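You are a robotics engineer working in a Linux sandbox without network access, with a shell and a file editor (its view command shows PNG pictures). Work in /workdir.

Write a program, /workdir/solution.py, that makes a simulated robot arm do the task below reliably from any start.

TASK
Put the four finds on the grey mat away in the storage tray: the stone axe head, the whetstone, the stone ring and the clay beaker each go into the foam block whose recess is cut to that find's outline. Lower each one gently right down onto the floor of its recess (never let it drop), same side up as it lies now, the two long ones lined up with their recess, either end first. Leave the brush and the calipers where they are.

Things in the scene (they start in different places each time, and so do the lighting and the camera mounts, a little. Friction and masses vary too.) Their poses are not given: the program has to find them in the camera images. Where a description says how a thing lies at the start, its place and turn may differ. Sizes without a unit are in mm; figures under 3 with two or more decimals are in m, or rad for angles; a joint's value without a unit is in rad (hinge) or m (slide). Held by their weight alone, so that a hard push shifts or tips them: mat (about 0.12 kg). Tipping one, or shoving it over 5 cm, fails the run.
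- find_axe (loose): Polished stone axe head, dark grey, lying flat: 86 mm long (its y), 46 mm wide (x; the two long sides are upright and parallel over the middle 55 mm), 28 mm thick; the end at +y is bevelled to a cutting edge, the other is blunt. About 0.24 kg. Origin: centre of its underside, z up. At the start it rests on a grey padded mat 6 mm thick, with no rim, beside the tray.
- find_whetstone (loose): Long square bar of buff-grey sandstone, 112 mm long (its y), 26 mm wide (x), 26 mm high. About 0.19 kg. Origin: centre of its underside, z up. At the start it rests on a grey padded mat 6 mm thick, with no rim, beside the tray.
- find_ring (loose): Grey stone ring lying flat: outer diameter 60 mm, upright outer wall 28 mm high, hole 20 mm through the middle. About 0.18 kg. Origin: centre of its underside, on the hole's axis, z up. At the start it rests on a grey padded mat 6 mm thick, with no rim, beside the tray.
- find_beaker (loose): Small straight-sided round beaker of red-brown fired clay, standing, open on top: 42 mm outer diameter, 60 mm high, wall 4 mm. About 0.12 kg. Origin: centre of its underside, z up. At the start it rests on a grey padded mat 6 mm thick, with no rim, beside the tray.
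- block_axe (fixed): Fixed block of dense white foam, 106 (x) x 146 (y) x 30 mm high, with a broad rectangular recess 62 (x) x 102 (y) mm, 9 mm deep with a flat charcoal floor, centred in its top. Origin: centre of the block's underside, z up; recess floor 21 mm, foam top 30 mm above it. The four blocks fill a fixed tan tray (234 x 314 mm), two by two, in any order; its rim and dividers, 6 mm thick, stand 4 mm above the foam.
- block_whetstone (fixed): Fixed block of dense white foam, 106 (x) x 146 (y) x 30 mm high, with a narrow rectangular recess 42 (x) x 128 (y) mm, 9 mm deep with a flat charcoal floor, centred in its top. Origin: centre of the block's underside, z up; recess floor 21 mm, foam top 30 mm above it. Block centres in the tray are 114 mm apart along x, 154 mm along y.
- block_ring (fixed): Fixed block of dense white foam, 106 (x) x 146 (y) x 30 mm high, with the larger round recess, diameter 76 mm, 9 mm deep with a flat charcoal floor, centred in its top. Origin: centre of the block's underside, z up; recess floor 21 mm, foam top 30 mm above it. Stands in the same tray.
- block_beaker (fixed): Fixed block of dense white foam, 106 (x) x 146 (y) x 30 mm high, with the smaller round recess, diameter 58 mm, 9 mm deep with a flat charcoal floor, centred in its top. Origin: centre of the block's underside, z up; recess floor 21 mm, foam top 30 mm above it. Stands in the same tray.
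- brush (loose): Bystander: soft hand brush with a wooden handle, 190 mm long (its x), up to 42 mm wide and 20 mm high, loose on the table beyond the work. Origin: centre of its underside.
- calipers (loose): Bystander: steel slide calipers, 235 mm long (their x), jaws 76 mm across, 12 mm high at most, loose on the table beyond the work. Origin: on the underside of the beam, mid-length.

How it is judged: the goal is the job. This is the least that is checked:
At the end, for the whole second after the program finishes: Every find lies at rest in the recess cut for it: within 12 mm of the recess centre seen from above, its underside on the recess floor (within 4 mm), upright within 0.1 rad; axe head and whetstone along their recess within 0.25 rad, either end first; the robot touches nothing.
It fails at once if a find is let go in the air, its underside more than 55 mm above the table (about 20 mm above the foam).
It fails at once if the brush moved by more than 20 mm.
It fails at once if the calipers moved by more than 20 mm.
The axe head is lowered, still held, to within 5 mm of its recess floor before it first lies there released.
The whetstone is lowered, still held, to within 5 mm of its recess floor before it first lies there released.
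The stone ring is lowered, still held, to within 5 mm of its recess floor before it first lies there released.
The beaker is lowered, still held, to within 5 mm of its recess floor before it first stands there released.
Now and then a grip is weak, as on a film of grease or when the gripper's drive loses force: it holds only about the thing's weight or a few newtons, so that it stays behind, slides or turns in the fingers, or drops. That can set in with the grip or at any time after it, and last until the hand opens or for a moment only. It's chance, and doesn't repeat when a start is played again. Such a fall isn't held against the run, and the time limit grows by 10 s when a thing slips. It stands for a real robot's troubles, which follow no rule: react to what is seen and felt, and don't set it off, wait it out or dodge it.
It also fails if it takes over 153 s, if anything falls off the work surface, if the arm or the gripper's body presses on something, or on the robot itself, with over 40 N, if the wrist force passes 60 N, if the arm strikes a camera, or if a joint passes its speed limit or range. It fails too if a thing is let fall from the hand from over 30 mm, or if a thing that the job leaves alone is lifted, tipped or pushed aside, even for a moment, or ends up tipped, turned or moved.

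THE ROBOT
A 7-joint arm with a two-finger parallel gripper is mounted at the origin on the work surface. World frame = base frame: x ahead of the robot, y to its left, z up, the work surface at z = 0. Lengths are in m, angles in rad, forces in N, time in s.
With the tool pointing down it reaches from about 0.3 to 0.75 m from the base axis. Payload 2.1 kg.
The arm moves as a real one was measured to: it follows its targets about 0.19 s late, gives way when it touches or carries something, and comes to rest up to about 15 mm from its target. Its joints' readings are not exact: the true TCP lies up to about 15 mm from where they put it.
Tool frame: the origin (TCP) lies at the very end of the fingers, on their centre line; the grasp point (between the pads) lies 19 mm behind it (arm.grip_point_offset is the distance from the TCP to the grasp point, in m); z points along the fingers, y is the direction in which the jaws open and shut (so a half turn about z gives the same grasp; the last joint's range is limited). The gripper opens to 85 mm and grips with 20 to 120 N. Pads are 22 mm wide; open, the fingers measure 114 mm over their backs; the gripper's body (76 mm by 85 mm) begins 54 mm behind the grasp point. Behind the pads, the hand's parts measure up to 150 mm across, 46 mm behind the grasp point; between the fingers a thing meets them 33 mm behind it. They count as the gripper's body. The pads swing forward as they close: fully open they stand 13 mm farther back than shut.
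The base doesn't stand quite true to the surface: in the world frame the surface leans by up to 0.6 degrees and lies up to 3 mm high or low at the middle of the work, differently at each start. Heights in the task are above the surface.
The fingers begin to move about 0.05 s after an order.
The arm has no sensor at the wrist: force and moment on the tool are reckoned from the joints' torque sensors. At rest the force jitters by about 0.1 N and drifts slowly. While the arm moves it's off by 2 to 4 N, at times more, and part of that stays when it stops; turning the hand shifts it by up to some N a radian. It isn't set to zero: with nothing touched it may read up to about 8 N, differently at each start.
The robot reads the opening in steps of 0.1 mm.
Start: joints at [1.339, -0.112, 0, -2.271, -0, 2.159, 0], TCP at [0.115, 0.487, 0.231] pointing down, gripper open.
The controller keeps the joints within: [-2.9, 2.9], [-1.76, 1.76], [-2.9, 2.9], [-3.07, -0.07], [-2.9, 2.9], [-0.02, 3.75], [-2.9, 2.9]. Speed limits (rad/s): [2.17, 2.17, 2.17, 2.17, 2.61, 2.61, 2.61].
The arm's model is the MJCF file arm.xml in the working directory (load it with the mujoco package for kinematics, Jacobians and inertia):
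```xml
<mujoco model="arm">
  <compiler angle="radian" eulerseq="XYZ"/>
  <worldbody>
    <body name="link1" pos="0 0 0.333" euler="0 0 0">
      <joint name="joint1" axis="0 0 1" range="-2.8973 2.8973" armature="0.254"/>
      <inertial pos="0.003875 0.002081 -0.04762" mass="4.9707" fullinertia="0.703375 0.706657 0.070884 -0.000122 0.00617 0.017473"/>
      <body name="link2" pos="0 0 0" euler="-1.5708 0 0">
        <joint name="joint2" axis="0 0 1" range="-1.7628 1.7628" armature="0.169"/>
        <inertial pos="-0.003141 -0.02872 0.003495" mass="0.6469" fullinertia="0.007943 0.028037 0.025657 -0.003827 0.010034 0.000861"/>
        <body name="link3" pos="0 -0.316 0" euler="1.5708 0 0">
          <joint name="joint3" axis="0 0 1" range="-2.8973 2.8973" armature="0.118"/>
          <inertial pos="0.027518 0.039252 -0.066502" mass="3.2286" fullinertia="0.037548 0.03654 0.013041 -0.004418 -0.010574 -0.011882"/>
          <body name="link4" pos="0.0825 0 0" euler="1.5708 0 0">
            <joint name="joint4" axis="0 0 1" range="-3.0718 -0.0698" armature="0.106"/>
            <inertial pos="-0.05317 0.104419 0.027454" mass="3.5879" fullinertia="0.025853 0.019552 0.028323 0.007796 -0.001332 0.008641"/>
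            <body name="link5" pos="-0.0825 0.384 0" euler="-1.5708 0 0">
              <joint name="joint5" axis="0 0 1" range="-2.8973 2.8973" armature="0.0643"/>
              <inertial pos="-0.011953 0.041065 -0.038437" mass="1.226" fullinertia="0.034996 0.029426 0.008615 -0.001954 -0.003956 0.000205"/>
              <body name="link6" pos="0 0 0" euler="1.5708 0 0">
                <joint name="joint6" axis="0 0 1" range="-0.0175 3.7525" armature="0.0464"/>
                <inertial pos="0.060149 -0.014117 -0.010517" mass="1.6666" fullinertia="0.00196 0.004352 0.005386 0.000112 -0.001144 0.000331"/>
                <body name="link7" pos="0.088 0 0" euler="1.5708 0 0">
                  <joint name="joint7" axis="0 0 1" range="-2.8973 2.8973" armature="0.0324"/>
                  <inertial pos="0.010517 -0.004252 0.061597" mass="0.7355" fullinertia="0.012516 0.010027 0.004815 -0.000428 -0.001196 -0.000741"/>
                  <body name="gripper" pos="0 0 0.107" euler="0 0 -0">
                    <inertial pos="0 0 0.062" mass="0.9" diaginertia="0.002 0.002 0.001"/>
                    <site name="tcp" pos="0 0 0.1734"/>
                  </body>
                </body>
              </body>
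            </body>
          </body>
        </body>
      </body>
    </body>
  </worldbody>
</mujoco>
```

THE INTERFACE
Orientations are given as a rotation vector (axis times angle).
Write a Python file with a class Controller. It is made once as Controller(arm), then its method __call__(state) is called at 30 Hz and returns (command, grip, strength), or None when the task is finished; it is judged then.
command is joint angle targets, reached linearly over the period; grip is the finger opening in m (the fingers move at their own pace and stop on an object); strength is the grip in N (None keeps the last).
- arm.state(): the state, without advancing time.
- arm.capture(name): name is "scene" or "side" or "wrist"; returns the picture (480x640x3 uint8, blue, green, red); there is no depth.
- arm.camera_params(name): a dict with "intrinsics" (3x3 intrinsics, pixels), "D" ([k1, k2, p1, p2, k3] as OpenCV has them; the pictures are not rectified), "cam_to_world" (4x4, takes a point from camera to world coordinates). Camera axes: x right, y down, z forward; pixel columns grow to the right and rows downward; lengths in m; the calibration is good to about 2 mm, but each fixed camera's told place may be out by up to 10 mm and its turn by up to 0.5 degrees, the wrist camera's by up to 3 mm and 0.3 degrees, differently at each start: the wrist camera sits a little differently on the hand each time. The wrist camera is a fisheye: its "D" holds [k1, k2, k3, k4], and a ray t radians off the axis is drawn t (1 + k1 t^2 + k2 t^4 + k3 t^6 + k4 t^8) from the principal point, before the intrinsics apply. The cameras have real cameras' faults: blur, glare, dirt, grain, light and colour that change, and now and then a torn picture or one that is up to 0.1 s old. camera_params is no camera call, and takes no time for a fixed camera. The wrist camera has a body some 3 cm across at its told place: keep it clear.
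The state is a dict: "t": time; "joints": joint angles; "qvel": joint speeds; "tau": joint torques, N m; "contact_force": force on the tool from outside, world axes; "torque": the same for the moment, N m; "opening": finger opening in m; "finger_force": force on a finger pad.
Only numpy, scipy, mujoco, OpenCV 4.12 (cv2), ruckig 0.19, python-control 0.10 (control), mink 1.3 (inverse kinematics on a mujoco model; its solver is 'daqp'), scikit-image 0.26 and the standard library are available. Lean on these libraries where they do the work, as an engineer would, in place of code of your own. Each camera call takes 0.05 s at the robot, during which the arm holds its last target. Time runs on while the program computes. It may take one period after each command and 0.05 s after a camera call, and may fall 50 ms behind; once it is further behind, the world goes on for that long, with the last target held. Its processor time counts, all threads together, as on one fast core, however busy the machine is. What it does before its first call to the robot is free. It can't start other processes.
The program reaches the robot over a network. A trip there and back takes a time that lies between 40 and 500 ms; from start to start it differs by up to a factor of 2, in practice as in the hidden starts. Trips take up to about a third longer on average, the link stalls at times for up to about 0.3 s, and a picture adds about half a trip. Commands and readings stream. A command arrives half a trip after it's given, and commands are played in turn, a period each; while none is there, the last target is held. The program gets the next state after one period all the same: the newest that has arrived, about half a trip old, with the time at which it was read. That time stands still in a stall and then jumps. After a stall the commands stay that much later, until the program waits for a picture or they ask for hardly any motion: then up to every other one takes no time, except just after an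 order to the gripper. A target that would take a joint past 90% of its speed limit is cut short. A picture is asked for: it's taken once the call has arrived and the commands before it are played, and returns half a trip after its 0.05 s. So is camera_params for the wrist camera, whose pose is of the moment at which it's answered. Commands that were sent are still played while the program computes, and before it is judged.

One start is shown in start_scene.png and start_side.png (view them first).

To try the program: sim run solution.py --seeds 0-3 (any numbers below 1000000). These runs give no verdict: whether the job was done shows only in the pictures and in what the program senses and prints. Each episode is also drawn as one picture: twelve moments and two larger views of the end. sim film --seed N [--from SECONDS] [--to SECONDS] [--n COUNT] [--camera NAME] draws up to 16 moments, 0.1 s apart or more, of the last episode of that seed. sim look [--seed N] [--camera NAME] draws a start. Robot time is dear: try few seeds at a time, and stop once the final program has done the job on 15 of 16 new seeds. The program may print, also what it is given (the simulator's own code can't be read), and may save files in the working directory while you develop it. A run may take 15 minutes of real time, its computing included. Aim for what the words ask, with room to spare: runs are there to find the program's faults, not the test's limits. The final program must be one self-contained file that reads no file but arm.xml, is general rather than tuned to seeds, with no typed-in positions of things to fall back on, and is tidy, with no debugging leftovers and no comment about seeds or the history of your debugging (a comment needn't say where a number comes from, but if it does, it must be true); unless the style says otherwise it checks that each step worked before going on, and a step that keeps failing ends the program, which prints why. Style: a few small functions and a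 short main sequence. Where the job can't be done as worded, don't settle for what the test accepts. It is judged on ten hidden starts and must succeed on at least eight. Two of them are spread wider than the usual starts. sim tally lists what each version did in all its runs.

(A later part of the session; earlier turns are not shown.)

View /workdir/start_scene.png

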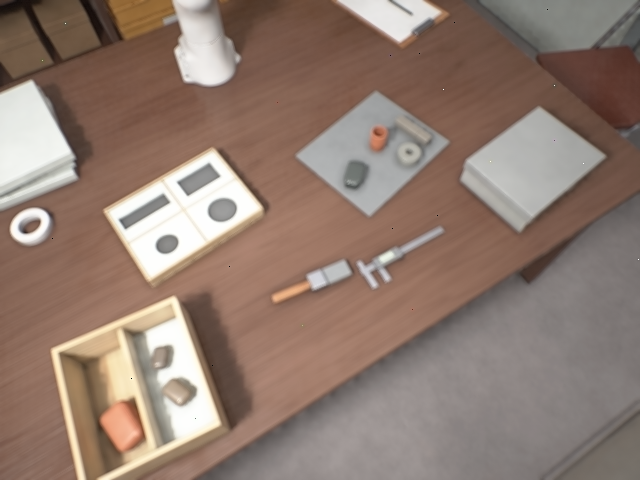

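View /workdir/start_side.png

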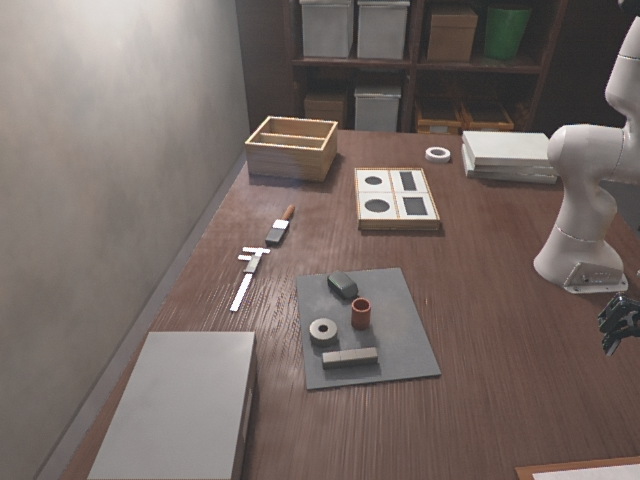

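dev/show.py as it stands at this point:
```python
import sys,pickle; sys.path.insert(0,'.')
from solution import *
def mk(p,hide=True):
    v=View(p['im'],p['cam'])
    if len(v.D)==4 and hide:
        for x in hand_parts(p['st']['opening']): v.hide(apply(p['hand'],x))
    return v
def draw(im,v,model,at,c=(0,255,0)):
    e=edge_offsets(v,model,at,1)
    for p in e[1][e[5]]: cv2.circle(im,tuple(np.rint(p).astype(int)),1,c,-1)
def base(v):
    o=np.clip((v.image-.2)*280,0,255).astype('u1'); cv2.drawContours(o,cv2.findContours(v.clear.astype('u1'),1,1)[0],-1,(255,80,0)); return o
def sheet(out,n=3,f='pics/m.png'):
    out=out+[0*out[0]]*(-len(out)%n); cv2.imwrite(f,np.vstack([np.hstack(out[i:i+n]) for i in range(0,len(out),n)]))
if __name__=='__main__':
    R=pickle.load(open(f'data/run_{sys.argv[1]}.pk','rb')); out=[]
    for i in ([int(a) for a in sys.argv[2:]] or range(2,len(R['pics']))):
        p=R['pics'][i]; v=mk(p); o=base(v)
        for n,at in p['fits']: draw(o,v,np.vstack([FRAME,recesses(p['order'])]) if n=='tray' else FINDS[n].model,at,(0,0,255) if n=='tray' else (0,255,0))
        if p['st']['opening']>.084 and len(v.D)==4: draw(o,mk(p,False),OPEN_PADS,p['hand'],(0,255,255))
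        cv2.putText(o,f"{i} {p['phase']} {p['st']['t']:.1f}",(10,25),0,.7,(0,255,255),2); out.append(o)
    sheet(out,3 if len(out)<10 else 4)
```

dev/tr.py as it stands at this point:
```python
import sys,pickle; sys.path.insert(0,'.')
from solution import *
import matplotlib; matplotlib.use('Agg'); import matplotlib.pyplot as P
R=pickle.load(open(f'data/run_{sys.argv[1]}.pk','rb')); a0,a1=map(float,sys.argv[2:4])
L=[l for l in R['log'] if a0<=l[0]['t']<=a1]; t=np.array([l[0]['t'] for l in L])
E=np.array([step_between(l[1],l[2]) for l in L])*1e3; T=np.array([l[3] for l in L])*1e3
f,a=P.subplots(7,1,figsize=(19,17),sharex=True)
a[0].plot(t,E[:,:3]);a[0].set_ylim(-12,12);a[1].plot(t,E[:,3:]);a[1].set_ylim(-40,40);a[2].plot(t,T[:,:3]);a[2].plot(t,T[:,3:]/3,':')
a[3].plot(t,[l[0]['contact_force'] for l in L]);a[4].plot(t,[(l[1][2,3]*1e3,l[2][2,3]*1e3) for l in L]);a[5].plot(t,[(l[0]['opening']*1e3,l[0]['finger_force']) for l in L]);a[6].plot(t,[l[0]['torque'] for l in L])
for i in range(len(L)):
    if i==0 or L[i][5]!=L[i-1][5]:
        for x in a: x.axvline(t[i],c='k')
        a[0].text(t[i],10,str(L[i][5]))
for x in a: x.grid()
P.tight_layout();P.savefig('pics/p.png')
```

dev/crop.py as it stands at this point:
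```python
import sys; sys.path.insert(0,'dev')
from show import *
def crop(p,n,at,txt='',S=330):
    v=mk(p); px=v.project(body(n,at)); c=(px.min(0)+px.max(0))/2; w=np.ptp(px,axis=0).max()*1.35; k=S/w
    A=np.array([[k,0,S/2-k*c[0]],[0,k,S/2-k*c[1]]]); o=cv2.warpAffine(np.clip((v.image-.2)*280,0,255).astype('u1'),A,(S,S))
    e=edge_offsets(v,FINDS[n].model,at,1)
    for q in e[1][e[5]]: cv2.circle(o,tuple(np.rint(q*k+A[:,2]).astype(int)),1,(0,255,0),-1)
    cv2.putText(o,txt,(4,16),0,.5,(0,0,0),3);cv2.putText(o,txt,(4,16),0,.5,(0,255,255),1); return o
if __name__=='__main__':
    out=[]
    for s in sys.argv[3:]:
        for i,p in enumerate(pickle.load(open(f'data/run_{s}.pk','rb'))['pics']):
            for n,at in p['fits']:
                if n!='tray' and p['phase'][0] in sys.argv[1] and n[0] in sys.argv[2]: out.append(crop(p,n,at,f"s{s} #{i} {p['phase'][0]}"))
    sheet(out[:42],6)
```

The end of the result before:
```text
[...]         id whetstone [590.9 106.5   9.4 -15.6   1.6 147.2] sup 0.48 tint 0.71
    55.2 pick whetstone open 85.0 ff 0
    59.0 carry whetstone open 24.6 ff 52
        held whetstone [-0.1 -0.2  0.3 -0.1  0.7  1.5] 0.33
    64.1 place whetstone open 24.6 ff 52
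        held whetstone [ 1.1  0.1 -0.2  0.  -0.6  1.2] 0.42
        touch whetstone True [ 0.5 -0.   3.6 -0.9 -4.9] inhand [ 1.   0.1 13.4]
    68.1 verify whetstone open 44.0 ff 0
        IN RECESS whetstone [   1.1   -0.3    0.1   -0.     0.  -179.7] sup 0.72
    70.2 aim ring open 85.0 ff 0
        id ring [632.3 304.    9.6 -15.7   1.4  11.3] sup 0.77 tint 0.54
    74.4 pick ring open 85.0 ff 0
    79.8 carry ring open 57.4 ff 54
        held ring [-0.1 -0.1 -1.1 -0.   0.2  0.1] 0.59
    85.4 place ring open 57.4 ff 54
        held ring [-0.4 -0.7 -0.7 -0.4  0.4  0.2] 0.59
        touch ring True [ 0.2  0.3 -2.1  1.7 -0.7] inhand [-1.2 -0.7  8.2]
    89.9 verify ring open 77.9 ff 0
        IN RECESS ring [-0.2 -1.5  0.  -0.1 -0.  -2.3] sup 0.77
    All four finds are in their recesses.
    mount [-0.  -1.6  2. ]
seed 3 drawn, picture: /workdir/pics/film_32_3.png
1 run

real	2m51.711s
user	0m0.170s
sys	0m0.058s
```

```bash
cd /workdir; for s in 2 3 5; do cp data/run_$s.pk data/old/b$s.pk; done; cat > dev/t6.py <<'E'
import sys,glob; sys.path.insert(0,'dev')
from show import *
np.set_printoptions(precision=1,suppress=True,linewidth=200)
out=[]
for f in ['b2','b3','b5']:
  for i,p in enumerate(pickle.load(open(f'data/old/{f}.pk','rb'))['pics']):
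    for n,at in p['fits']:
        if n!='tray': continue
        print(f,i,p['phase'],at[:3,3]*1e3,at[:2,2]*1e3,'handyaw %.0f'%np.degrees(yaw_of(p['hand'])),p['hand'][:3,3]*1e3)
        if f=='b2' and i in (3,11,15,16):
            v=mk(p); o=cv2.resize(base(v),None,fx=1.5,fy=1.5); e=edge_offsets(v,np.vstack([FRAME,recesses(p['order'])]),at,3)
            for q,nn,d,w,sn in zip(*e[1:]):
                if sn and w>.4: cv2.line(o,tuple((q*1.5).astype(int)),tuple(((q+nn*d*8)*1.5).astype(int)),(0,0,255),2); cv2.circle(o,tuple((q*1.5).astype(int)),2,(0,255,0),-1)
            out.append(o)
sheet(out,2)
E
python dev/t6.py
```

View /workdir/pics/m.png

```text
b2 3 ('survey', None) [511.6 184.7  15.1] [-8.2 -1.6] handyaw -7 [424.5 197.8 219.2]
b2 7 ('place', 'beaker') [508.3 181.   10.3] [-14.9  -3.8] handyaw -54 [557.8 100.1  91.2]
b2 8 ('verify', 'beaker') [509.  180.5  11.4] [-15.6  -3.7] handyaw -54 [556.5  97.1 130.5]
b2 11 ('place', 'whetstone') [510.6 183.8  10.9] [-7.9 -4.4] handyaw -96 [572.1 248.7  73.1]
b2 12 ('verify', 'whetstone') [512.  183.3  10.4] [-8.7 -4.8] handyaw -96 [576.9 255.5 131.1]
b2 15 ('place', 'axe') [510.3 187.4  13.6] [-2.5 -0.9] handyaw -96 [462.  263.7  68.9]
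b2 16 ('place', 'axe') [510.4 187.4  13.4] [-4.9 -2.3] handyaw -96 [464.  270.7  75.2]
b3 3 ('survey', None) [ 515.7 -190.4   10. ] [-0.7  3.1] handyaw 1 [ 421.4 -193.7  219.5]
b3 7 ('place', 'beaker') [ 517.2 -183.5    8.9] [-3.1  3.3] handyaw 27 [ 455.2 -116.4   86.8]
b3 8 ('verify', 'beaker') [ 517.8 -185.    10.1] [-6.4  6.1] handyaw 27 [ 455.4 -109.   129.3]
b3 11 ('place', 'axe') [ 512.3 -187.1    7.2] [2.1 1.4] handyaw 92 [ 463.2 -264.7   68.7]
b3 12 ('verify', 'axe') [ 512.9 -188.5    4.6] [0.3 3.9] handyaw 93 [ 458.1 -265.6  127. ]
b3 15 ('place', 'whetstone') [ 512.8 -188.9    6. ] [-1.7  6.3] handyaw 93 [ 572.6 -262.    68.6]
b3 16 ('verify', 'whetstone') [ 514.  -190.     5.2] [-3.3  8.4] handyaw 92 [ 573.5 -264.5  126. ]
b3 19 ('place', 'ring') [ 516.9 -186.     8.4] [-2.2  0.9] handyaw 26 [ 568.9 -110.2   62.4]
b3 20 ('verify', 'ring') [ 518.4 -187.6   10.1] [-5.5  3.2] handyaw 26 [ 572.9 -106.2  128.2]
b5 3 ('survey', None) [ 554.9 -170.5   13.9] [-4.6  2.3] handyaw -3 [ 453.4 -159.1  219.4]
b5 7 ('place', 'beaker') [ 555.8 -166.1   10.1] [-7.   6.4] handyaw 13 [500.7 -89.9  90.1]
b5 8 ('verify', 'beaker') [ 557.  -167.    11.5] [-11.1   9.6] handyaw 13 [503.7 -85.8 130.5]
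b5 13 ('place', 'axe') [ 556.8 -166.4   11.6] [-13.1   9.4] handyaw -93 [616.9 -93.   73.5]
b5 14 ('verify', 'axe') [ 557.6 -167.5   12.6] [-11.7   8.7] handyaw -93 [616.3 -93.7 131.8]
b5 17 ('place', 'ring') [ 552.  -169.2    9.2] [-13.7   8.9] handyaw 69 [ 494.9 -240.3   70.5]
b5 18 ('verify', 'ring') [ 552.9 -170.9    8.5] [-17.7  10.1] handyaw 69 [ 491.  -243.1  129.6]
b5 21 ('place', 'whetstone') [ 553.  -169.5    8.7] [-17.9  11.5] handyaw -92 [ 605.  -251.3   71.1]
b5 22 ('verify', 'whetstone') [ 553.6 -171.2    8. ] [-22.1  12. ] handyaw -93 [ 606.4 -251.5  129.3]
```

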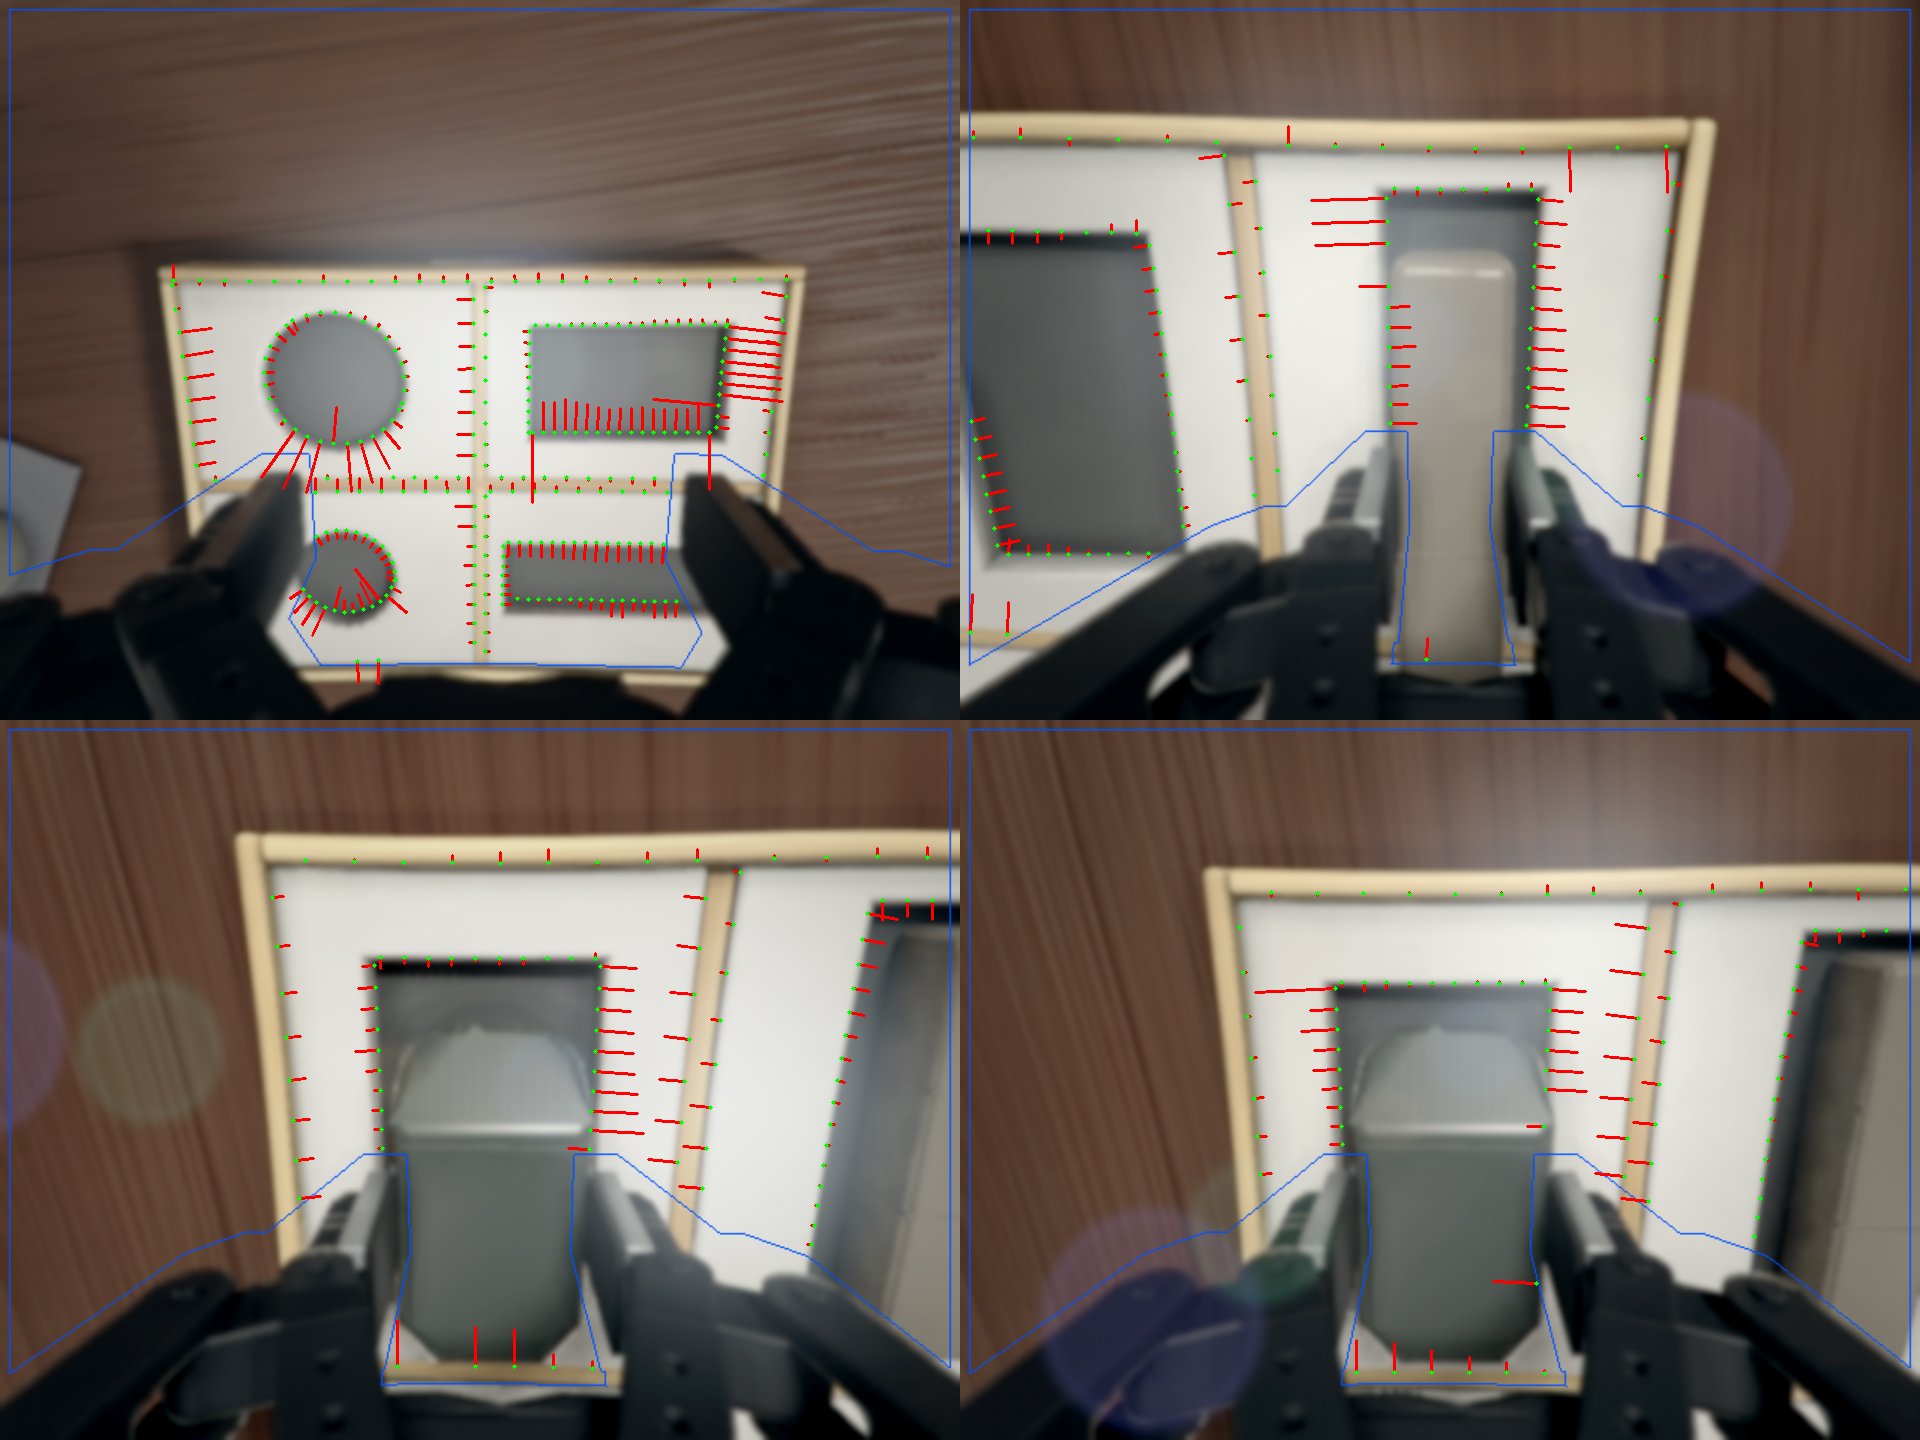

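```bash
cd /workdir; python dev/tr.py 2 43 82; python dev/crop.py survey,aim,carry,place,verify,relocate a 2 3 5
```

View /workdir/pics/p.png

View /workdir/pics/m.png

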